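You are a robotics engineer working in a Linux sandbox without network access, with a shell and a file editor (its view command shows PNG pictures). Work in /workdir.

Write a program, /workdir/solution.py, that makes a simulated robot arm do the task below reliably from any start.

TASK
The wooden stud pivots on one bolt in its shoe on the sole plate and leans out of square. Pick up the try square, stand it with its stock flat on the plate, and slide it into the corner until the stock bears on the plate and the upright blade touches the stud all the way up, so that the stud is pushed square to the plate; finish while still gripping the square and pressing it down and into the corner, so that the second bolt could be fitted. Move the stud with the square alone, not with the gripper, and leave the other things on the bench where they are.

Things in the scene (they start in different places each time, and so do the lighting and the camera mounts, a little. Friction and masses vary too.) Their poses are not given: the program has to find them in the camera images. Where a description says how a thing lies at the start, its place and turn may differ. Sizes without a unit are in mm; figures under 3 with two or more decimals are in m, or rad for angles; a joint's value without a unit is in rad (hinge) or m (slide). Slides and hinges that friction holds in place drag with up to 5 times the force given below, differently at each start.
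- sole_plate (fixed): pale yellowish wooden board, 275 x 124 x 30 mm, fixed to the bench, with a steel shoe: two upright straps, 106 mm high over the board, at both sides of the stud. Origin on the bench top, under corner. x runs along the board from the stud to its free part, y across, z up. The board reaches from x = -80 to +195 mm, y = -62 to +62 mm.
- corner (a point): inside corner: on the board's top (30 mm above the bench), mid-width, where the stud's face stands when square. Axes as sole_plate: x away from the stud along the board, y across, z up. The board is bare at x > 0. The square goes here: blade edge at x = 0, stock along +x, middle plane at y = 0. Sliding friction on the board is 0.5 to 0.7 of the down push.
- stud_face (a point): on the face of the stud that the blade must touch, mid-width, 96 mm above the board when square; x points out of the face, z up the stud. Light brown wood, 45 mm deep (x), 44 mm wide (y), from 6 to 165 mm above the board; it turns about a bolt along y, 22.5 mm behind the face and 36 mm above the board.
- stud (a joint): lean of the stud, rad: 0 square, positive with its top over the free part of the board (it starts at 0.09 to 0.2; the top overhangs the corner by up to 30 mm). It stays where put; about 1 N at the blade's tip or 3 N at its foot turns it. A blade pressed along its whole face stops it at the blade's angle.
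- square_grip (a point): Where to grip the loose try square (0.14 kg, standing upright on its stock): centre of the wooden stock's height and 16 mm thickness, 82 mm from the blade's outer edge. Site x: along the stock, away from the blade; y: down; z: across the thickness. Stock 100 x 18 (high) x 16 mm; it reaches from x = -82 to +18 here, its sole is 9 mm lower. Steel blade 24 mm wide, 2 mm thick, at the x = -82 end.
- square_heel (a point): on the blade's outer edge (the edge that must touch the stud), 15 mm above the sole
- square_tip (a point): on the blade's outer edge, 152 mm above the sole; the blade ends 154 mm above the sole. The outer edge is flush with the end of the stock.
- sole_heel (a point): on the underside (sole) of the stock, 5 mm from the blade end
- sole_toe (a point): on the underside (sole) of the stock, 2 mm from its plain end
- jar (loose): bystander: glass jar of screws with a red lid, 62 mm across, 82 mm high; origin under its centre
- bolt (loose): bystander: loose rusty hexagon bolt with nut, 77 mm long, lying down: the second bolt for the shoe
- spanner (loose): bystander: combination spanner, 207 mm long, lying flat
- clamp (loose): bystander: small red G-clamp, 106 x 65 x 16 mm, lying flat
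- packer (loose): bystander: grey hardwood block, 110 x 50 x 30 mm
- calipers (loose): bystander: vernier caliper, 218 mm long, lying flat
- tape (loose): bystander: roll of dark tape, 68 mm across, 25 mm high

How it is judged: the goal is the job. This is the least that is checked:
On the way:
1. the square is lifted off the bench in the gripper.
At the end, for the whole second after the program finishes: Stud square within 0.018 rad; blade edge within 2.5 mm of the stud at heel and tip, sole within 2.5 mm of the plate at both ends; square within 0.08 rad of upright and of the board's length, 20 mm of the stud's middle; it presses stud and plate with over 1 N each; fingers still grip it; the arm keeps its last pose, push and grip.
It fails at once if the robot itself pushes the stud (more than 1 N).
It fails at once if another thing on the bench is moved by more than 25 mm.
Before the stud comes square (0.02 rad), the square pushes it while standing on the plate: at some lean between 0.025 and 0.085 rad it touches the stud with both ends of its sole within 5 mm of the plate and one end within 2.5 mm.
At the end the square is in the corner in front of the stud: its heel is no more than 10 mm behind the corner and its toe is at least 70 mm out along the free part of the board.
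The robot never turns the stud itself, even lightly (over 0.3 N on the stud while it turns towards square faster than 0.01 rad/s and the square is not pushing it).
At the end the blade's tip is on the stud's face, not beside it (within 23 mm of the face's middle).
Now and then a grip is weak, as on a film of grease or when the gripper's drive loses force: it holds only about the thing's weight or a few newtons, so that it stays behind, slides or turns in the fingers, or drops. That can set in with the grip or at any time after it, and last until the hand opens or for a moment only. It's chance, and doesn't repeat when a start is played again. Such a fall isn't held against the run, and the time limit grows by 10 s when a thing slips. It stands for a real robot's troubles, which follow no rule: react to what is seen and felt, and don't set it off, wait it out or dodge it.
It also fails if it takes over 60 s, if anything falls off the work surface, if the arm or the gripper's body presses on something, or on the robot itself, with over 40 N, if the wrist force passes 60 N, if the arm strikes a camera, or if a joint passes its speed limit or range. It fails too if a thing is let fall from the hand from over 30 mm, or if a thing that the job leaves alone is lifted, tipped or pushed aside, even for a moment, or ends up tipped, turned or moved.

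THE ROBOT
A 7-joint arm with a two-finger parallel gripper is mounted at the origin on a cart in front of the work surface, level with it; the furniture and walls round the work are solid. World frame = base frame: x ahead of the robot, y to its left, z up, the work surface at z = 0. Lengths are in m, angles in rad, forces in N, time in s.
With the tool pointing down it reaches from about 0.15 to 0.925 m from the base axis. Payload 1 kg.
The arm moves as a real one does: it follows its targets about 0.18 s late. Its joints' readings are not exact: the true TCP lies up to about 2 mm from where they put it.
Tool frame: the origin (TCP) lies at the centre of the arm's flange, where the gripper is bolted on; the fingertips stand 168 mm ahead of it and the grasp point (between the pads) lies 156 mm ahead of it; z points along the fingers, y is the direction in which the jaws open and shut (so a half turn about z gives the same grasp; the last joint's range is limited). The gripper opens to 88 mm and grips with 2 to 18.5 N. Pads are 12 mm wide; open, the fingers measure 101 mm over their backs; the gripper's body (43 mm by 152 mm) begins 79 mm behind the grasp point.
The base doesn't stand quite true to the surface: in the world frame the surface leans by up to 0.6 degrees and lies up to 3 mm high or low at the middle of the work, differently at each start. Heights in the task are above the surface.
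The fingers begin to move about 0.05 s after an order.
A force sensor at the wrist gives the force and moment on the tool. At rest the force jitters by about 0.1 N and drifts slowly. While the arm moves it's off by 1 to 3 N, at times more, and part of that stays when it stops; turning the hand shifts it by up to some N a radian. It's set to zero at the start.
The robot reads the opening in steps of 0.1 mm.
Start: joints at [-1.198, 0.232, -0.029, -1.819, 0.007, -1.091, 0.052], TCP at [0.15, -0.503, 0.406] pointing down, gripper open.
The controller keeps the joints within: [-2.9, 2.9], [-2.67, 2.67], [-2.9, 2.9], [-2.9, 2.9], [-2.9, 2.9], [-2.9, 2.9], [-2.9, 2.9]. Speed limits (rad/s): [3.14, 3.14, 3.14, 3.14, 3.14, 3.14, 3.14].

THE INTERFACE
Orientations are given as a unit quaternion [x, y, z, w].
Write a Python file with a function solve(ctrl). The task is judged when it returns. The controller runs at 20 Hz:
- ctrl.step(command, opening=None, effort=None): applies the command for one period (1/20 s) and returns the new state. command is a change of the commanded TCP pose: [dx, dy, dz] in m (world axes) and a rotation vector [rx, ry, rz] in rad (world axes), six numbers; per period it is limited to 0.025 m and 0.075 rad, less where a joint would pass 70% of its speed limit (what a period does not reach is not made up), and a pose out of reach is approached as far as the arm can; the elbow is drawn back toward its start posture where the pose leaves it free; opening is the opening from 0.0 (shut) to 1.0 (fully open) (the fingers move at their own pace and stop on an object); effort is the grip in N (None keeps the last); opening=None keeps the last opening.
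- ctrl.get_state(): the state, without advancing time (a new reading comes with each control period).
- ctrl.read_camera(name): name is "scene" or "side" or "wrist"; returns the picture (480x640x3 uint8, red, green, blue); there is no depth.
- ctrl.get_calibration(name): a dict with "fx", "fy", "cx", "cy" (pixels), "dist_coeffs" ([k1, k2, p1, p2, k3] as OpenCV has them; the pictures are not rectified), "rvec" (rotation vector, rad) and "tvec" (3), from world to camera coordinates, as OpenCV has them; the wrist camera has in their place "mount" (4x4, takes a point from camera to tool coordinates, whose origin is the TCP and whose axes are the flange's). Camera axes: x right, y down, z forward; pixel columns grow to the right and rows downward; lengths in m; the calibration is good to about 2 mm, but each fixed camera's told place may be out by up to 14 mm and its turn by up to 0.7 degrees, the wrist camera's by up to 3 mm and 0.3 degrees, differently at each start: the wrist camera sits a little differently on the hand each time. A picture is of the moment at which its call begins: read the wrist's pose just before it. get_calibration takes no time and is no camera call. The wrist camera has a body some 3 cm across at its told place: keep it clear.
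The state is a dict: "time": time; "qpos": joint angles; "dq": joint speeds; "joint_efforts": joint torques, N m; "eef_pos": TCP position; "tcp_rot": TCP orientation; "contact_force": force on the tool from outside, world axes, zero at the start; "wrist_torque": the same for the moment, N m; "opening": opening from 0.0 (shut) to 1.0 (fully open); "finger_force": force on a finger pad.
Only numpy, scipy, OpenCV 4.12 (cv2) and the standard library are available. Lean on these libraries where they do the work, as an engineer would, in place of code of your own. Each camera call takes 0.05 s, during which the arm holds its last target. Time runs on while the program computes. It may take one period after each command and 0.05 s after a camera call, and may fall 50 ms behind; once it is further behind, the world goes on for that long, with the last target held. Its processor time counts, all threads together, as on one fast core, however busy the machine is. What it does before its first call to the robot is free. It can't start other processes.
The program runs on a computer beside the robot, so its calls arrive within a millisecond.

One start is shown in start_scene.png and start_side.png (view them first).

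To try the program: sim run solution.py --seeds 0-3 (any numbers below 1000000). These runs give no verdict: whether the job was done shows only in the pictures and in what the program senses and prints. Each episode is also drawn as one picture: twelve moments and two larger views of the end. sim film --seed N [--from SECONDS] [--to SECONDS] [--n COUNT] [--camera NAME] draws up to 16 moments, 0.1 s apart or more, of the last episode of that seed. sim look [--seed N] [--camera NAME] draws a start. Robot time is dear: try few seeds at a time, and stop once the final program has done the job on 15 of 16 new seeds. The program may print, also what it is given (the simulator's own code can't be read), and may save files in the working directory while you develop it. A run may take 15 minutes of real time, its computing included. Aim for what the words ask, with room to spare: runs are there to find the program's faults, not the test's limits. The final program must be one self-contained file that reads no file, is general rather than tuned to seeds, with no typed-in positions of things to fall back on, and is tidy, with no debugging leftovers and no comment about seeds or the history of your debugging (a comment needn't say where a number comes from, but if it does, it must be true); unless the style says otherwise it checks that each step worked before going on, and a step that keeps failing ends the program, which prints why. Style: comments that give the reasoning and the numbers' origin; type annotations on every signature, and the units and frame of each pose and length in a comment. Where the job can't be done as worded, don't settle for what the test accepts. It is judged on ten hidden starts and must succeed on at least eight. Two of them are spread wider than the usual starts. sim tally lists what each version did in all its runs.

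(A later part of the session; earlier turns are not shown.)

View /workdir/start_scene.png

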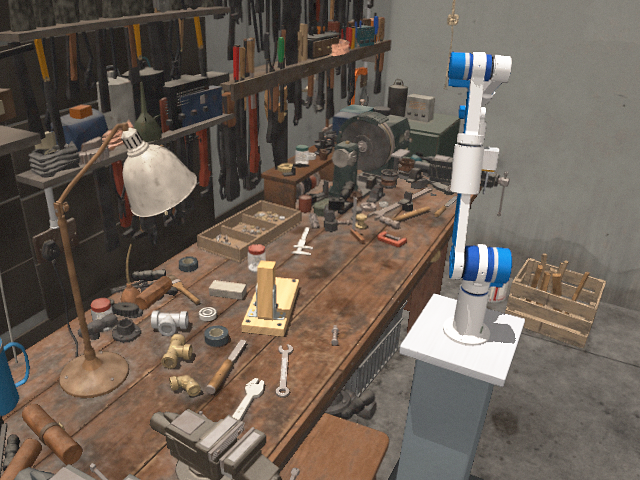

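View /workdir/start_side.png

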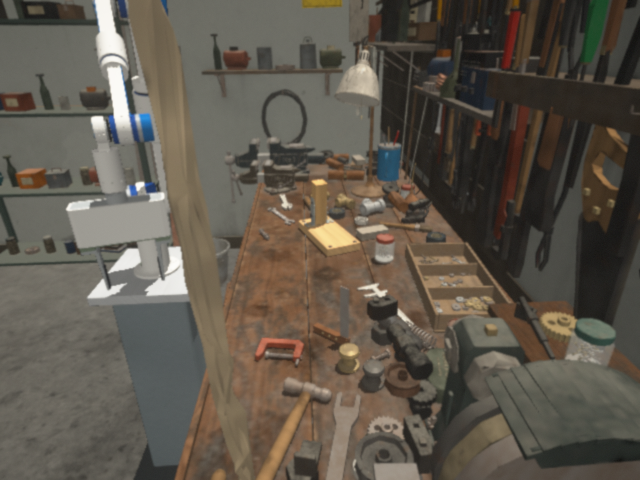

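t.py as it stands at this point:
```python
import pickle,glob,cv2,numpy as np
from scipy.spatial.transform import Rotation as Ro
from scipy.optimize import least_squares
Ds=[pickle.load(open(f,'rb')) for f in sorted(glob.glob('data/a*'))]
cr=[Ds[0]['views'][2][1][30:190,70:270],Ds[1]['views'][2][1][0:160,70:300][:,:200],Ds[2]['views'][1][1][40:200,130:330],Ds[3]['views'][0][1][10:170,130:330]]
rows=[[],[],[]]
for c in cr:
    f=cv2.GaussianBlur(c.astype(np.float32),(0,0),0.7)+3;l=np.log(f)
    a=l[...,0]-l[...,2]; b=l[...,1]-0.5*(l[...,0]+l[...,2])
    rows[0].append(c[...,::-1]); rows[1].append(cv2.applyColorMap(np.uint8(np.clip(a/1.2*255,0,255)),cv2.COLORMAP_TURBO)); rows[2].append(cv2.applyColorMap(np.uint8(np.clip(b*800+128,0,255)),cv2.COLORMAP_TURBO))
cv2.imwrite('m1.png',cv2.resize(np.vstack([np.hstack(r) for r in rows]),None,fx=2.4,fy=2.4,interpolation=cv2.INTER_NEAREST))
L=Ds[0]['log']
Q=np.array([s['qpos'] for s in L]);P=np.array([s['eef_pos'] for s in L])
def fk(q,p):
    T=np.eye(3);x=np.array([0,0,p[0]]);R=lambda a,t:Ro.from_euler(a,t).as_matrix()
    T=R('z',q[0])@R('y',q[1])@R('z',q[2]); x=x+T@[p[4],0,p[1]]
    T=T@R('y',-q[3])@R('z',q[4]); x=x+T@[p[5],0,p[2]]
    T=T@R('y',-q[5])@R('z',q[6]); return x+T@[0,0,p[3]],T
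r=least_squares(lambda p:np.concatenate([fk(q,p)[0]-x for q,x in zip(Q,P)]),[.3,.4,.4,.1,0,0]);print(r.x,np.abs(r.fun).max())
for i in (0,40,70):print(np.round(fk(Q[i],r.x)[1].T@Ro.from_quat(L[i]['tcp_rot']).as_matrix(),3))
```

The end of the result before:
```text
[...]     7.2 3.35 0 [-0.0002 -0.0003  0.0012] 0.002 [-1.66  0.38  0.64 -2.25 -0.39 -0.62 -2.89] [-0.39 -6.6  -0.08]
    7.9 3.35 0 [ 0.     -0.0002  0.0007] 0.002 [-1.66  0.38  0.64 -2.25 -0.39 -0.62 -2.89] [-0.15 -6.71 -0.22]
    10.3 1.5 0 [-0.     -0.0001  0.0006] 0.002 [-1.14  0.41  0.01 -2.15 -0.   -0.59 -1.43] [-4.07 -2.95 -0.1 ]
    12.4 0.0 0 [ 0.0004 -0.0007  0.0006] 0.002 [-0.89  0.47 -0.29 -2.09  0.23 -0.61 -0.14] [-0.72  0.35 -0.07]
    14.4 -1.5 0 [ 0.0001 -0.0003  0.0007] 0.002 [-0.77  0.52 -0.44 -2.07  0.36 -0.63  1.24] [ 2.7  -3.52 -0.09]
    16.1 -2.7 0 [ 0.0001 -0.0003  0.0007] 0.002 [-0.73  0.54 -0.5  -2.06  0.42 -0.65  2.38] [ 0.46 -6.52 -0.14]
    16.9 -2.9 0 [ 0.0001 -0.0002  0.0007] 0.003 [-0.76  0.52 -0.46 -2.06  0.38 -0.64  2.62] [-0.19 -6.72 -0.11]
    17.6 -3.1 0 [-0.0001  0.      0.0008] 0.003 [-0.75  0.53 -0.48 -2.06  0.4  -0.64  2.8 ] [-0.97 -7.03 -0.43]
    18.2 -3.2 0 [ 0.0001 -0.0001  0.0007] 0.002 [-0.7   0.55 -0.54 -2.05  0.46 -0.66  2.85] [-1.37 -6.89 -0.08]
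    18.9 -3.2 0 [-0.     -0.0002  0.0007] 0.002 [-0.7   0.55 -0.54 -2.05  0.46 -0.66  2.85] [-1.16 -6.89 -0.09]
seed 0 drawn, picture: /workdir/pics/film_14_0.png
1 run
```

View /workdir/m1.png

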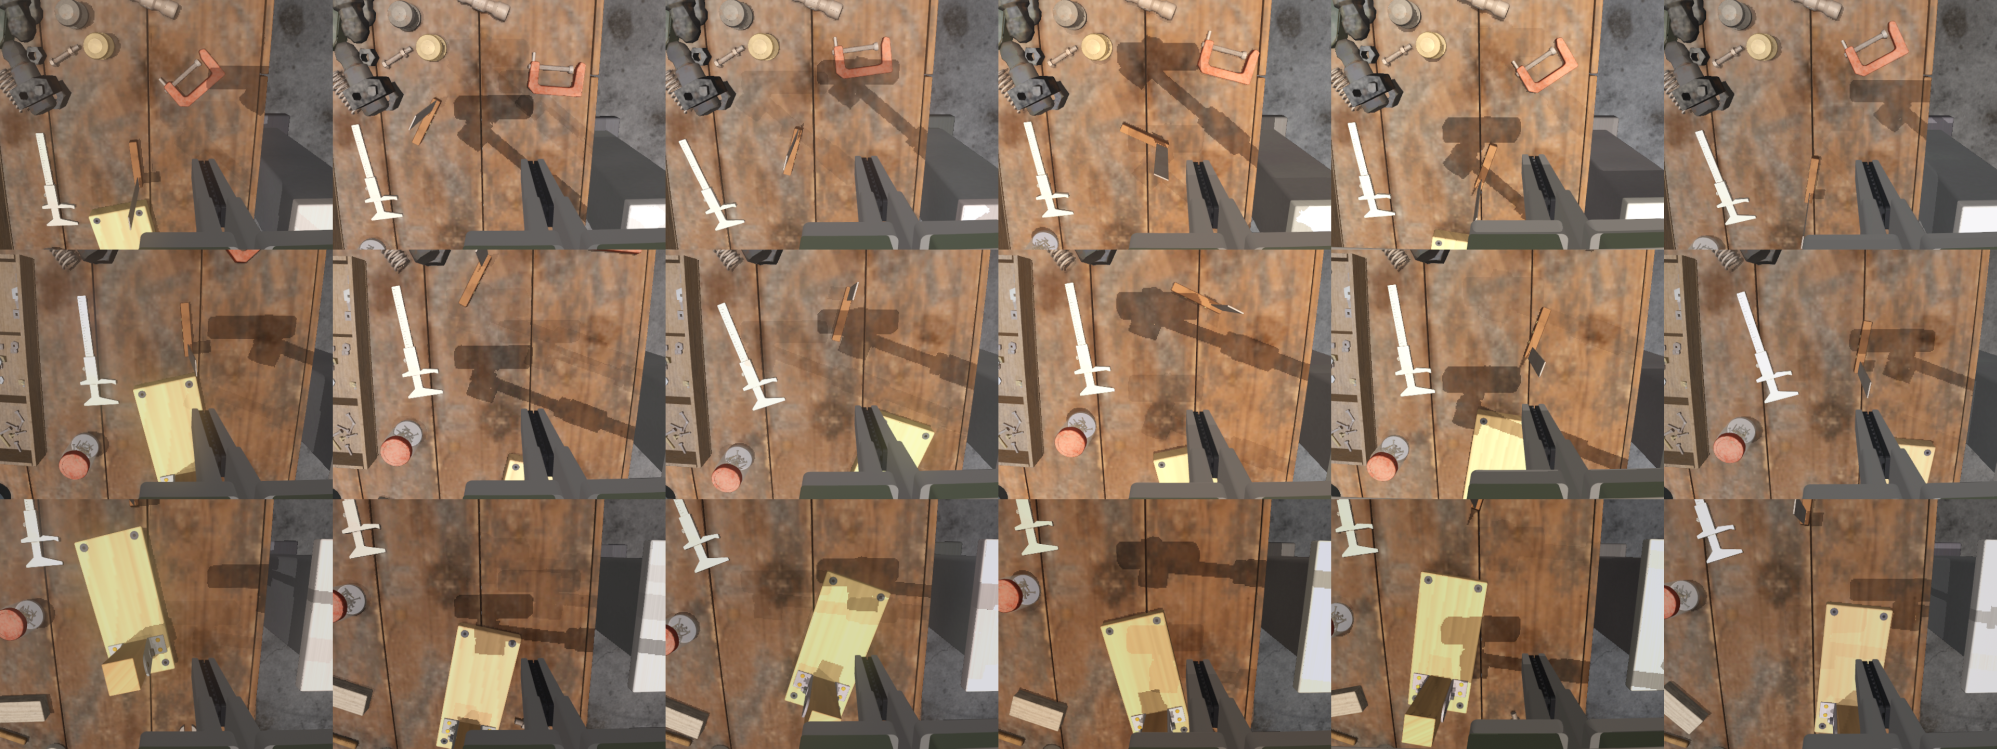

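```bash
cd /workdir; cat > vision.py <<'E'
from __future__ import annotations

import itertools
from dataclasses import dataclass
from typing import Any, Callable, Optional, Sequence

import cv2
import numpy as np
from scipy.spatial.transform import Rotation

# A pose is a 4x4 matrix in m; "pose of A in B" takes points from frame A to frame B.
Array = np.ndarray

# ------------------------------------------------------------------ sizes from the task, in m
# Square frame: origin on the sole under the blade's outer edge, x along the stock, z up the blade.
STOCK_LENGTH = 0.100
STOCK_HEIGHT = 0.018
STOCK_THICKNESS = 0.016
BLADE_WIDTH = 0.024
BLADE_TOP = 0.154
# Corner frame: origin in the inside corner, x along the board's free part, z up.
PLATE_HEIGHT = 0.030
PIVOT = np.array([-0.0225, 0.0, 0.036])
# Tool frame: origin at the flange, z along the fingers, y along the jaws' travel.
FINGERTIP = 0.168
FULL_OPENING = 0.088

# Colour channels of a View. Both are logs of colour ratios, which shadows hardly change.
RED, YELLOW = 0, 1


@dataclass(frozen=True)
class Box:
    """A box-shaped part of a thing, and how its outline stands out from the background."""
    low: tuple[float, float, float]    # m, the thing's frame
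    high: tuple[float, float, float]   # m, the thing's frame
    channel: int = RED
    contrast: float = 0.0              # clear step from outside to inside; 0: it only hides things


# In wrist pictures RED is about 0.8 on the stock, 0.15 on the blade and 0.3 to 0.7 on the bench;
# YELLOW is about 0.15 on the plate and 0 on the bench.
STOCK = Box((0, -0.008, 0), (STOCK_LENGTH, 0.008, STOCK_HEIGHT), RED, 0.10)
BLADE = Box((0, -0.001, STOCK_HEIGHT), (BLADE_WIDTH, 0.001, BLADE_TOP), RED, -0.15)
SQUARE = (STOCK, BLADE)
BOARD = Box((-0.080, -0.062, -PLATE_HEIGHT), (0.195, 0.062, 0), YELLOW, 0.06)
STUD_ROOM = Box((-0.055, -0.030, 0), (0.032, 0.030, 0.172))   # the stud at any lean, with its straps
PLATE = (BOARD, STUD_ROOM)


# ------------------------------------------------------------------ poses
def pose(position: Sequence[float], rotvec: Sequence[float] = (0, 0, 0)) -> Array:
    """Pose from a position (m) and a rotation vector (rad), both in the parent frame."""
    result = np.eye(4)
    result[:3, :3] = cv2.Rodrigues(np.asarray(rotvec, float))[0]
    result[:3, 3] = position
    return result


def level_pose(position: Sequence[float], yaw: float) -> Array:
    """Pose at a position (m, world) with z up and x at the heading yaw (rad, world)."""
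    return pose(position, (0, 0, yaw))


def heading(frame: Array) -> float:
    """Heading (rad) of a pose's x axis about its parent's z axis."""
    return float(np.arctan2(frame[1, 0], frame[0, 0]))


def apply(frame: Array, points: Array) -> Array:
    """Take points (m) from a pose's own frame to its parent frame."""
    return np.asarray(points) @ frame[:3, :3].T + frame[:3, 3]


def wrap(angle: float) -> float:
    """The same angle (rad) within -pi to pi."""
    return (angle + np.pi) % (2 * np.pi) - np.pi


# ------------------------------------------------------------------ pictures
@dataclass
class View:
    """An undistorted wrist picture."""
    channels: tuple[Array, Array]   # RED and YELLOW
    clear: Array                    # 1 where the hand does not hide the scene
    matrix: Array                   # pinhole matrix, pixels
    camera: Array                   # pose of the camera in the world

    def project(self, points: Array) -> Array:
        """Pixels of points (m, world)."""
        rays = (points - self.camera[:3, 3]) @ self.camera[:3, :3] @ self.matrix.T
        return rays[..., :2] / np.maximum(rays[..., 2:], 1e-3)

    def on_plane(self, image: Array, grid: Array) -> Array:
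        """One of this view's images, resampled at a grid of points (m, world)."""
        return sample(image, self.project(grid))


def sample(image: Array, pixels: Array) -> Array:
    """Interpolate an image at a 2-D array of pixel places; 0 outside the image."""
    return cv2.remap(image, pixels.astype(np.float32), None, cv2.INTER_LINEAR)


class WristCamera:
    """Turns raw wrist pictures into Views."""

    def __init__(self, calibration: dict[str, Any]) -> None:
        c = calibration
        self.matrix = np.array([[c["fx"], 0, c["cx"]], [0, c["fy"], c["cy"]], [0, 0, 1]])
        self.mount = np.array(c["mount"])   # pose of the camera in the tool frame
        self.maps = cv2.initUndistortRectifyMap(self.matrix, np.array(c["dist_coeffs"]), None,
                                                self.matrix, (640, 480), cv2.CV_16SC2)
        # The offset of 3 grey levels keeps the noise of dark pixels out of the ratios.
        self.log_table = np.log(np.arange(256, dtype=np.float32) + 3)

    def view(self, picture: Array, tool: Array, gap: float) -> View:
        """View from a picture taken with the tool at a pose (world) and the jaws gap (m) apart."""
        flat = cv2.remap(picture, *self.maps, cv2.INTER_LINEAR)
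        red, green, blue = cv2.split(cv2.GaussianBlur(cv2.LUT(flat, self.log_table), (5, 5), 0.7))
        return View((red - blue, green - 0.5 * (red + blue)), self.clear_of_hand(gap),
                    self.matrix, tool @ self.mount)

    def clear_of_hand(self, gap: float) -> Array:
        """Mask of the pixels that the fingers, gap (m) apart, and their slides leave free."""
        clear = np.zeros((480, 640), np.float32)
        clear[2:438, 2:-2] = 1   # the slides show below about row 450
        # Finger sections as (z, half width in x, thickness in y), m, tool frame: read off the
        # pictures, then grown by the 3 mm that the camera's told place may be out.
        sections = ((FINGERTIP + 0.003, 0.010, 0.010), (0.125, 0.011, 0.016), (0.090, 0.014, 0.030))
        in_tool = View((clear, clear), clear, self.matrix, self.mount)
        for side in (-1, 1):
            corners = np.array([(x, side * (gap / 2 + y), z) for z, half, thick in sections
                                for x in (-half, half) for y in (-0.003, thick)])
            cv2.fillConvexPoly(clear, cv2.convexHull(in_tool.project(corners).astype(np.int32)), 0)
        return clear


# ------------------------------------------------------------------ fitting a model's outline
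def outline(model: Sequence[Box], box: Box, eye: Array, spacing: float) -> tuple[Array, Array]:
    """Points (m) on a box's outline as seen from eye (m), and the edges' unit directions there.

    All in the model's frame. Points behind the model's other boxes are left out.
    """
    ends = np.array([box.low, box.high], float)
    faces_eye = np.array([eye < ends[0], eye > ends[1]])
    points, directions = [np.zeros((0, 3))], [np.zeros((0, 3))]
    for axis, i, j in itertools.product(range(3), (0, 1), (0, 1)):
        u, v = (axis + 1) % 3, (axis + 2) % 3
        length = ends[1, axis] - ends[0, axis]
        if faces_eye[i, u] == faces_eye[j, v] or length < 0.005:
            continue
        count = max(4, int(length / spacing))
        edge = np.empty((count, 3))
        edge[:, axis] = ends[0, axis] + length * (np.arange(count) + 1) / (count + 1)
        edge[:, u], edge[:, v] = ends[i, u], ends[j, v]
        points.append(edge)
        directions.append(np.tile(np.eye(3)[axis], (count, 1)))
    points, directions = np.vstack(points), np.vstack(directions)
    seen = np.ones(len(points), bool)
    for other in model:
        if other is not box:
            # Slab test of the sight line, which runs from 0 at the eye to 1 at the point.
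            cuts = (np.array([other.low, other.high]) - eye)[:, None] / (points - eye + 1e-12)
            enter, leave = cuts.min(0).max(1), cuts.max(0).min(1)
            seen &= (enter > leave) | (enter > 0.999)
    return points[seen], directions[seen]


def match_edges(view: View, model: Sequence[Box], box: Box, frame: Array,
                reach: float) -> tuple[Array, Array, Array]:
    """Look for the colour step of a box's outline within reach (m) of the model's pose (world).

    Returns per outline point in view: its offset (pixels), the step's strength (0 to 1), and the
    offset's derivative by a shift (m) and turn (rad) of the model in its own frame.
    """
    eye = apply(np.linalg.inv(frame), view.camera[:3, 3])
    points, directions = outline(model, box, eye, max(np.subtract(box.high, box.low)) / 24)
    if not len(points):
        return np.zeros(0), np.zeros(0), np.zeros((0, 6))
    nudge = 1e-4   # m, for numeric derivatives
    pixels = view.project(apply(frame, points))
    by_shift = (view.project(apply(frame, points + nudge * np.eye(3)[:, None])) - pixels) / nudge
    tangent = np.einsum("knp,nk->np", by_shift, directions)
    normal = tangent[:, ::-1] * (1, -1) / (np.linalg.norm(tangent, axis=1, keepdims=True) + 1e-9)
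    middle = np.add(box.low, box.high) / 2
    inward = view.project(apply(frame, middle)) - pixels
    normal *= np.sign(np.sum(normal * inward, axis=1, keepdims=True))

    span = int(np.clip(reach * view.matrix[0, 0] / np.linalg.norm(eye - middle), 2, 60))
    steps = np.arange(-span - 2, span + 3)
    lines = pixels[:, None] + steps[:, None] * normal[:, None]
    profile, clear = sample(view.channels[box.channel], lines), sample(view.clear, lines) > 0.99
    rise = (profile[:, 2:] - profile[:, :-2]) * (clear[:, 2:] & clear[:, :-2]) / box.contrast
    # Among steps of about equal strength, the nearest one wins.
    merit = np.sqrt(np.maximum(rise, 0)) * (1 - 0.4 * (steps[1:-1] / span) ** 2)
    rows, best = np.arange(len(points)), merit[:, 1:-1].argmax(1) + 1
    before, peak, after = (rise[rows, best + k] for k in (-1, 0, 1))
    fraction = np.clip(0.5 * (after - before) / np.maximum(2 * peak - before - after, 1e-6), -1, 1)

    slope = np.einsum("knp,np->nk", by_shift, normal)
    jacobian = np.hstack([slope, np.cross(points, slope)])
    keep = clear[:, span:span + 5].all(1)
    return (steps[1:-1][best] + fraction)[keep], np.clip(peak, 0, 1)[keep], jacobian[keep]


@dataclass
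class Fit:
    """A model's pose (world), with the share of its least well matched box's outline found."""
    frame: Array
    support: float


def fit_model(views: Sequence[View], model: Sequence[Box], frame: Array,
              freedom: Sequence[float], reaches: Sequence[float]) -> Fit:
    """Refine a model's pose (world) by robust Gauss-Newton steps on its outline in all views.

    freedom: how far the start pose may be out along (m) and about (rad) the model's own axes.
    reaches: search distance (m) for the edges in each round.
    """
    boxes = [box for box in model if box.contrast]
    stiffness = 1 / np.maximum(freedom, 1e-6) ** 2
    moved, support = np.zeros(6), 0.0
    for reach in reaches:
        per_box = [[np.concatenate(part) for part in
                    zip(*(match_edges(view, model, box, frame, reach) for view in views))]
                   for box in boxes]
        offset, strength, jacobian = (np.concatenate(part) for part in zip(*per_box))
        if len(offset) < 8:
            return Fit(frame, 0.0)
        step = np.zeros(6)
        for scale in (8.0, 4.0, 2.0, 1.2, 1.2):   # pixels; Cauchy weights, tightened by degrees
            weight = strength ** 2 / (1 + ((offset - jacobian @ step) / scale) ** 2)
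            step = np.linalg.solve((jacobian.T * weight) @ jacobian + np.diag(stiffness),
                                   jacobian.T @ (weight * offset) - stiffness * moved)
        frame, moved = frame @ pose(step[:3], step[3:]), moved + step
        support = min(float(np.sum(s * (np.abs(o - j @ step) < 2.0))) / max(len(o), 8)
                      for o, s, j in per_box)
    return Fit(frame, support)


# ------------------------------------------------------------------ finding things
CELL = 0.002   # m, grid of the top-down maps


def bench_grid(centre: Sequence[float], half: Sequence[float], height: float) -> Array:
    """Level grid of points (m, world) round centre (x, y), indexed [y, x]."""
    x, y = (np.arange(c - h, c + h, CELL) for c, h in zip(centre, half))
    return np.dstack([*np.meshgrid(x, y), np.full((len(y), len(x)), height)])


def top_down(views: Sequence[View], channel: int, grid: Array,
             merge: Callable[[Array, Array], Array]) -> Array:
    """Map of a channel on a grid (m, world), merged over the views by np.fmax or np.fmin."""
    result = np.full(grid.shape[:2], np.nan, np.float32)
    for view in views:
        pixels = view.project(grid)
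        result = merge(result, np.where(sample(view.clear, pixels) > 0.99,
                                        sample(view.channels[channel], pixels), np.nan))
    return np.nan_to_num(result)


def bar_kernel(length: float, width: float, yaw: float, aside: float = 0.0) -> Array:
    """Averaging kernel over a bar (m) at a heading (rad), shifted aside (m) of the centre."""
    half = int(np.hypot(length / 2, width / 2 + abs(aside)) / CELL) + 1
    y, x = np.mgrid[-half:half + 1, -half:half + 1] * CELL
    along, across = x * np.cos(yaw) + y * np.sin(yaw), y * np.cos(yaw) - x * np.sin(yaw) - aside
    kernel = (np.abs(along) < length / 2) & (np.abs(across) < width / 2)
    return (kernel / kernel.sum()).astype(np.float32)


def stock_candidates(views: Sequence[View], grid: Array, count: int) -> list[Array]:
    """Level poses (world) of the middles of stock-sized bars that are redder than both flanks."""
    # The blade hides a different part of the stock in each view: keep each cell's reddest.
    red = top_down(views, RED, grid, np.fmax)
    yaws = np.arange(0, np.pi, np.pi / 24)
    scores = []
    for yaw in yaws:
        bar = cv2.filter2D(red, -1, bar_kernel(0.094, 0.011, yaw))
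        flanks = [cv2.filter2D(red, -1, bar_kernel(0.094, 0.008, yaw, aside))
                  for aside in (-0.018, 0.018)]
        scores.append(bar - np.maximum(*flanks) + 0.3 * bar)
    score, best_yaw = np.max(scores, 0), yaws[np.argmax(scores, 0)]
    found = []
    for _ in range(count):
        row, column = np.unravel_index(score.argmax(), score.shape)
        found.append(level_pose(grid[row, column], best_yaw[row, column]))
        cv2.circle(score, (int(column), int(row)), int(0.02 / CELL), -9, -1)
    return found


def find_square(views: Sequence[View], centre: Sequence[float], half: Sequence[float],
                floor: float, attitudes: Sequence[float] = (0.0,)) -> Fit:
    """Search centre +- half (x, y; m, world) for the square resting at height floor (m, world).

    attitudes: the rolls (rad) about the stock to try; 0 is standing.
    """
    grid = bench_grid(centre, half, floor + 0.012)
    from_middle = pose((-STOCK_LENGTH / 2, 0, -STOCK_HEIGHT / 2))
    best = Fit(np.eye(4), 0.0)
    for middle in stock_candidates(views, grid, 8):
        middle[2, 3] = floor + STOCK_HEIGHT / 2
        for flip, roll in itertools.product((0, np.pi), attitudes):
            start = middle @ level_pose((0, 0, 0), flip) @ pose((0, 0, 0), (roll, 0, 0)) @ from_middle
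            freedom = (0.02, 0.01, 0.003, 0.01, 0.01, 0.2) if roll == 0 else \
                (0.02, 0.003, 0.01, 0.05, 0.2, 0.01)
            fit = fit_model(views, SQUARE, start, freedom, (0.014, 0.008, 0.004, 0.002))
            if fit.support > best.support:
                best = fit
        if best.support > 0.7:
            break
    return best


def find_plate(views: Sequence[View], centre: Sequence[float], half: Sequence[float]) -> Fit:
    """Search centre +- half (x, y; m, world) for the sole plate; the pose is the corner's."""
    grid = bench_grid(centre, half, PLATE_HEIGHT)
    yellow = top_down(views, YELLOW, grid, np.fmax)
    mask = (yellow > 0.08).astype(np.float32)
    length, width = BOARD.high[0] - BOARD.low[0], BOARD.high[1] - BOARD.low[1]
    yaws = np.arange(0, np.pi, np.pi / 24)
    scores = np.array([cv2.filter2D(mask, -1, bar_kernel(length, width, yaw)) for yaw in yaws])
    index, row, column = np.unravel_index(scores.argmax(), scores.shape)
    to_corner = pose((-(BOARD.low[0] + BOARD.high[0]) / 2, 0, 0))
    fits = [fit_model(views, PLATE, level_pose(grid[row, column], yaws[index] + flip) @ to_corner,
                      (0.03, 0.02, 0.004, 0.01, 0.01, 0.2), (0.025, 0.015, 0.008, 0.003))
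            for flip in (0, np.pi)]
    # Both ends have the same outline. The free one is bare wood where the other has the steel shoe.
    shoe = np.array([[(x, y, 0) for x in np.linspace(-0.04, -0.005, 8)]
                     for y in (-0.04, -0.035, -0.03, 0.03, 0.035, 0.04)])

    def steel_share(fit: Fit) -> float:
        return float(np.mean(top_down(views, YELLOW, apply(fit.frame, shoe), np.fmin) < 0.08))

    return max(fits, key=steel_share)
E
cat > dbg.py <<'E'
from vision import *
def T(s):
    M=np.eye(4);M[:3,:3]=Rotation.from_quat(s['tcp_rot']).as_matrix();M[:3,3]=s['eef_pos'];return M
def draw(img,view,model,frame,col):
    eye=apply(np.linalg.inv(frame),view.camera[:3,3])
    for b in model:
        if b.contrast:
            for p in view.project(apply(frame,outline(model,b,eye,0.005)[0])):
                if np.abs(p).max()<2000: cv2.circle(img,(int(round(p[0])),int(round(p[1]))),1,col,-1)
E
cat > t.py <<'E'
import pickle,glob,time
from dbg import *
np.set_printoptions(precision=4,suppress=True); cv2.setNumThreads(1)
R=[]
for f in sorted(glob.glob('data/[ab]*')):
    D=pickle.load(open(f,'rb'));cam=WristCamera(D['cal']['wrist']);t0=time.time()
    V=[cam.view(i,T(s),s['opening']*.088) for s,i in D['views']];t1=time.time()
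    q=find_square(V,(0.47,-0.3),(0.24,0.32),0);t2=time.time()
    p=find_plate(V,(0.47,0),(0.3,0.35));t3=time.time()
    print(f,q.frame[:3,3],round(heading(q.frame),2),round(q.support,2),'|',p.frame[:3,3],round(heading(p.frame),2),round(p.support,2),np.round([t1-t0,t2-t1,t3-t2],2))
    I=[]
    for v,(s,i) in zip(V,D['views']):
        i=cv2.remap(i,*cam.maps,1);i[v.clear<.5]//=2;draw(i,v,SQUARE,q.frame,(0,255,0));draw(i,v,PLATE,p.frame,(0,0,255));I.append(i)
    R.append(np.hstack([I[1],I[2]]))
cv2.imwrite('m1.png',cv2.resize(np.hstack([np.vstack(R[:5]),np.vstack(R[5:])])[...,::-1],None,fx=.75,fy=.75,interpolation=cv2.INTER_AREA))
# lamp
D=pickle.load(open('data/a001.pkl','rb'));P=[];x=[]
for n,px in(('scene',(150,190)),('side',(352,95))):
    c=D['cal'][n];K=np.array([[c['fx'],0,c['cx']],[0,c['fy'],c['cy']],[0,0,1]]);P.append(pose(c['tvec'],c['rvec'])[:3]);x.append(cv2.undistortPoints(np.array([[px]],float),K,c['dist_coeffs']).reshape(2,1))
X=cv2.triangulatePoints(*P,*x);print('lamp',X[:3,0]/X[3])
E
python3 t.py
```

View /workdir/m1.png

```text
data/a000.pkl [ 0.5506 -0.1621 -0.0036] -0.43 0.85 | [ 0.4569 -0.0673  0.0274] 1.72 0.3 [0.05 0.59 0.24]
data/a001.pkl [ 0.6011 -0.2091 -0.0072] -3.11 0.94 | [ 0.5307 -0.1292  0.0321] 1.18 0.42 [0.03 0.54 0.23]
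data/a002.pkl [ 0.682  -0.277   0.0011] -1.78 0.28 | [0.3565 0.0504 0.03  ] 0.0 0.09 [0.02 0.76 0.24]
data/a003.pkl [ 0.6695 -0.2526 -0.0004] -1.47 0.24 | [0.5599 0.041  0.027 ] -1.89 0.49 [0.02 0.79 0.25]
data/b460291.pkl [ 0.7139  0.0426 -0.0039] -1.57 0.26 | [0.4964 0.0242 0.0289] -1.35 0.69 [0.03 0.7  0.24]
data/b468738.pkl [ 0.5554 -0.3978 -0.0013] 1.07 0.95 | [0.4616 0.0448 0.0279] 1.36 0.52 [0.03 0.51 0.26]
data/b485340.pkl [ 0.5009 -0.3411 -0.0022] 1.3 0.94 | [0.4504 0.1026 0.0281] -1.9 0.97 [0.02 0.48 0.27]
data/b491010.pkl [ 0.43   -0.3019  0.0015] -0.43 0.91 | [0.4657 0.1344 0.0259] -1.34 0.53 [0.02 0.58 0.24]
data/b512383.pkl [ 0.2482 -0.1523 -0.0036] -1.4 0.2 | [0.549  0.1019 0.0255] -1.74 0.94 [0.02 0.75 0.22]
data/b514642.pkl [ 0.4816 -0.181  -0.0007] -1.73 0.85 | [ 0.3809 -0.0599  0.0314] 1.48 0.3 [0.02 0.48 0.26]
lamp [0.6865 0.4567 0.4807]
```

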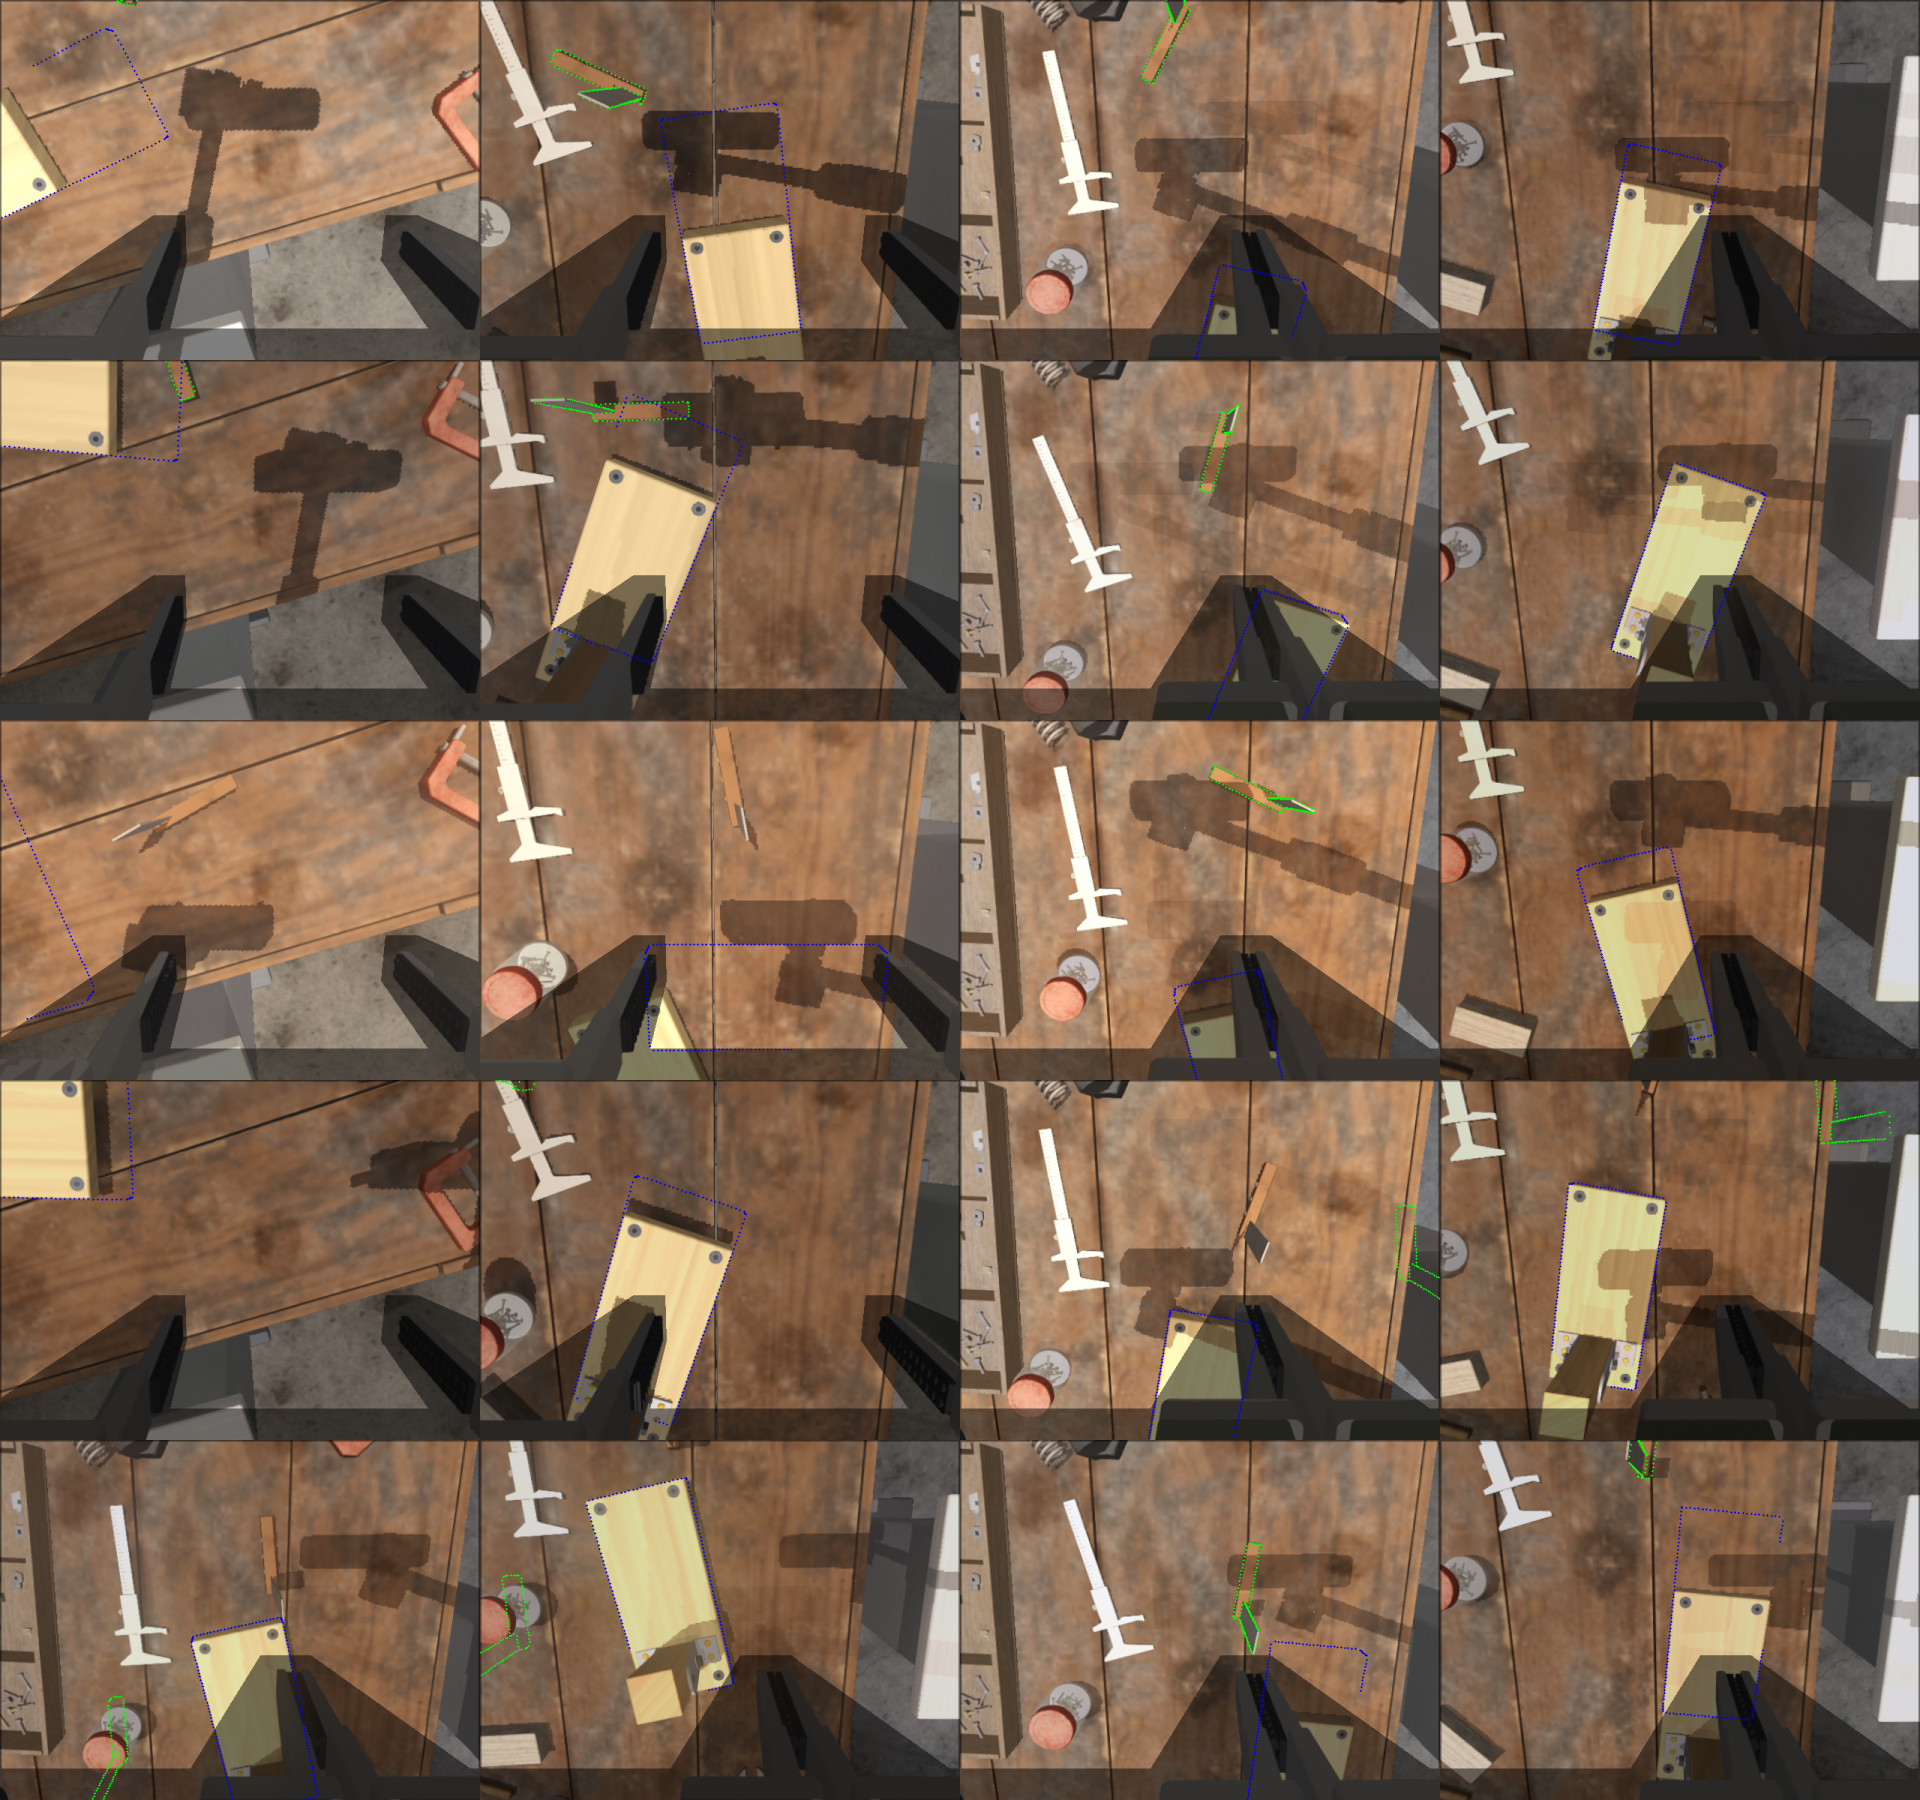

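```bash
cd /workdir; python3 - <<'E'
s=open('vision.py').read()
a=s.index("        sections = (");b=s.index("        return clear\n")
s=s[:a]+'''        sections = ((FINGERTIP + 0.003, 0.009, 0.009), (0.122, 0.010, 0.014), (0.100, 0.012, 0.024))
        in_tool = View((clear, clear), clear, self.matrix, self.mount)
        for side, first in itertools.product((-1, 1), (0, 1)):
            corners = np.array([(x, side * (gap / 2 + y), z)
                                for z, half, thick in sections[first:first + 2]
                                for x in (-half, half) for y in (-0.003, thick)])
            cv2.fillConvexPoly(clear, cv2.convexHull(in_tool.project(corners).astype(np.int32)), 0)
'''+s[b:]
s=s.replace('''
    def on_plane(self, image: Array, grid: Array) -> Array:
        """One of this view's images, resampled at a grid of points (m, world)."""
        return sample(image, self.project(grid))
''','''
    def read(self, channel: int, grid: Array) -> Array:
        """A channel's values at a 2-D array of points (m, world); NaN where they are not in view."""
        pixels = self.project(grid)
        return np.where(sample(self.clear, pixels) > 0.99, sample(self.channels[channel], pixels), np.nan)
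''')
a=s.index("def top_down");b=s.index("def bar_kernel")
s=s[:a]+s[b:]
a=s.index("    # The blade hides a different");b=s.index("    score, best_yaw")
s=s[:a]+'''    yaws = np.arange(0, np.pi, np.pi / 36)
    scores = np.zeros((len(yaws), *grid.shape[:2]), np.float32)
    for view in views:
        red = view.read(RED, grid)
        if np.isnan(red).all():
            continue
        # Anything greyer than the usual bench counts as bench, or the wood between two grey
        # tools would pass for a red bar. The bench's blotches are soft and the stock's edges
        # sharp, so the bar is scored by the steps along its two sides, each capped.
        red = np.maximum(red, np.nanmedian(red))
        by_x, by_y = (np.nan_to_num(slope) * 2 for slope in np.gradient(red)[::-1])
        for score, yaw in zip(scores, yaws):
            across = (by_y * np.cos(yaw) - by_x * np.sin(yaw)).astype(np.float32)
            steps = np.clip((np.abs(across) - 0.03) / 0.05, 0, 1) * np.sign(across)
            right, left = (cv2.filter2D(steps, -1, bar_kernel(0.094, 0.010, yaw, aside))
                           for aside in (-0.010, 0.010))
            score += np.maximum(np.minimum(right, -left), 0)
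'''+s[b:]
s=s.replace("score, best_yaw = np.max(scores, 0), yaws[np.argmax(scores, 0)]","score, best_yaw = scores.max(0), yaws[scores.argmax(0)]")
a=s.index("    yellow = top_down");b=s.index("    length, width")
s=s[:a]+'''    yellow = np.fmax.reduce([view.read(YELLOW, grid) for view in views])
    # Cells vote for the board where yellow, against it where not, and abstain where unseen.
    mask = np.nan_to_num(np.sign(yellow - 0.08)).astype(np.float32)
'''+s[b:]
s=s.replace('''        return float(np.mean(top_down(views, YELLOW, apply(fit.frame, shoe), np.fmin) < 0.08))
''','''        seen = np.fmin.reduce([view.read(YELLOW, apply(fit.frame, shoe)) for view in views])
        return 1 - float(np.mean(seen > 0.08))
''')
open('vision.py','w').write(s)
E
python3 t.py
```

View /workdir/m1.png

```text
data/a000.pkl [ 0.5501 -0.1621 -0.002 ] -0.42 0.84 | [0.4199 0.181  0.0267] -1.42 0.9 [0.03 2.04 0.23]
data/a001.pkl [ 0.6005 -0.2088 -0.0025] -3.11 0.84 | [0.7605 0.275  0.03  ] 1.44 0.0 [0.03 2.09 0.22]
data/a002.pkl [ 0.4438 -0.153  -0.002 ] -1.35 0.6 | [0.5338 0.2173 0.0301] -1.21 0.58 [0.02 2.37 0.26]
data/a003.pkl [ 0.2441 -0.1346 -0.01  ] -1.43 0.2 | [0.5732 0.0804 0.027 ] -1.89 0.84 [0.02 2.28 0.24]
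data/b460291.pkl [ 0.4919 -0.2146 -0.0035] -1.47 0.81 | [0.4967 0.0243 0.028 ] -1.35 0.7 [0.03 1.98 0.24]
data/b468738.pkl [ 0.5554 -0.3978 -0.0013] 1.07 0.91 | [0.5019 0.2321 0.0305] -1.78 0.72 [0.02 2.06 0.29]
data/b485340.pkl [ 0.5009 -0.3411 -0.0022] 1.3 0.94 | [0.4505 0.1025 0.0287] -1.9 0.95 [0.02 2.34 0.19]
data/b491010.pkl [ 0.4299 -0.3018  0.0017] -0.43 0.91 | [0.4548 0.1782 0.0274] -1.34 0.95 [0.02 2.26 0.21]
data/b512383.pkl [ 0.476  -0.2096 -0.005 ] -1.9 0.85 | [0.549  0.1019 0.0255] -1.74 0.93 [0.02 1.83 0.18]
data/b514642.pkl [ 0.4815 -0.1809 -0.0016] -1.73 0.8 | [0.4017 0.1584 0.0329] -1.67 0.76 [0.02 1.66 0.18]
lamp [0.6865 0.4567 0.4807]
```

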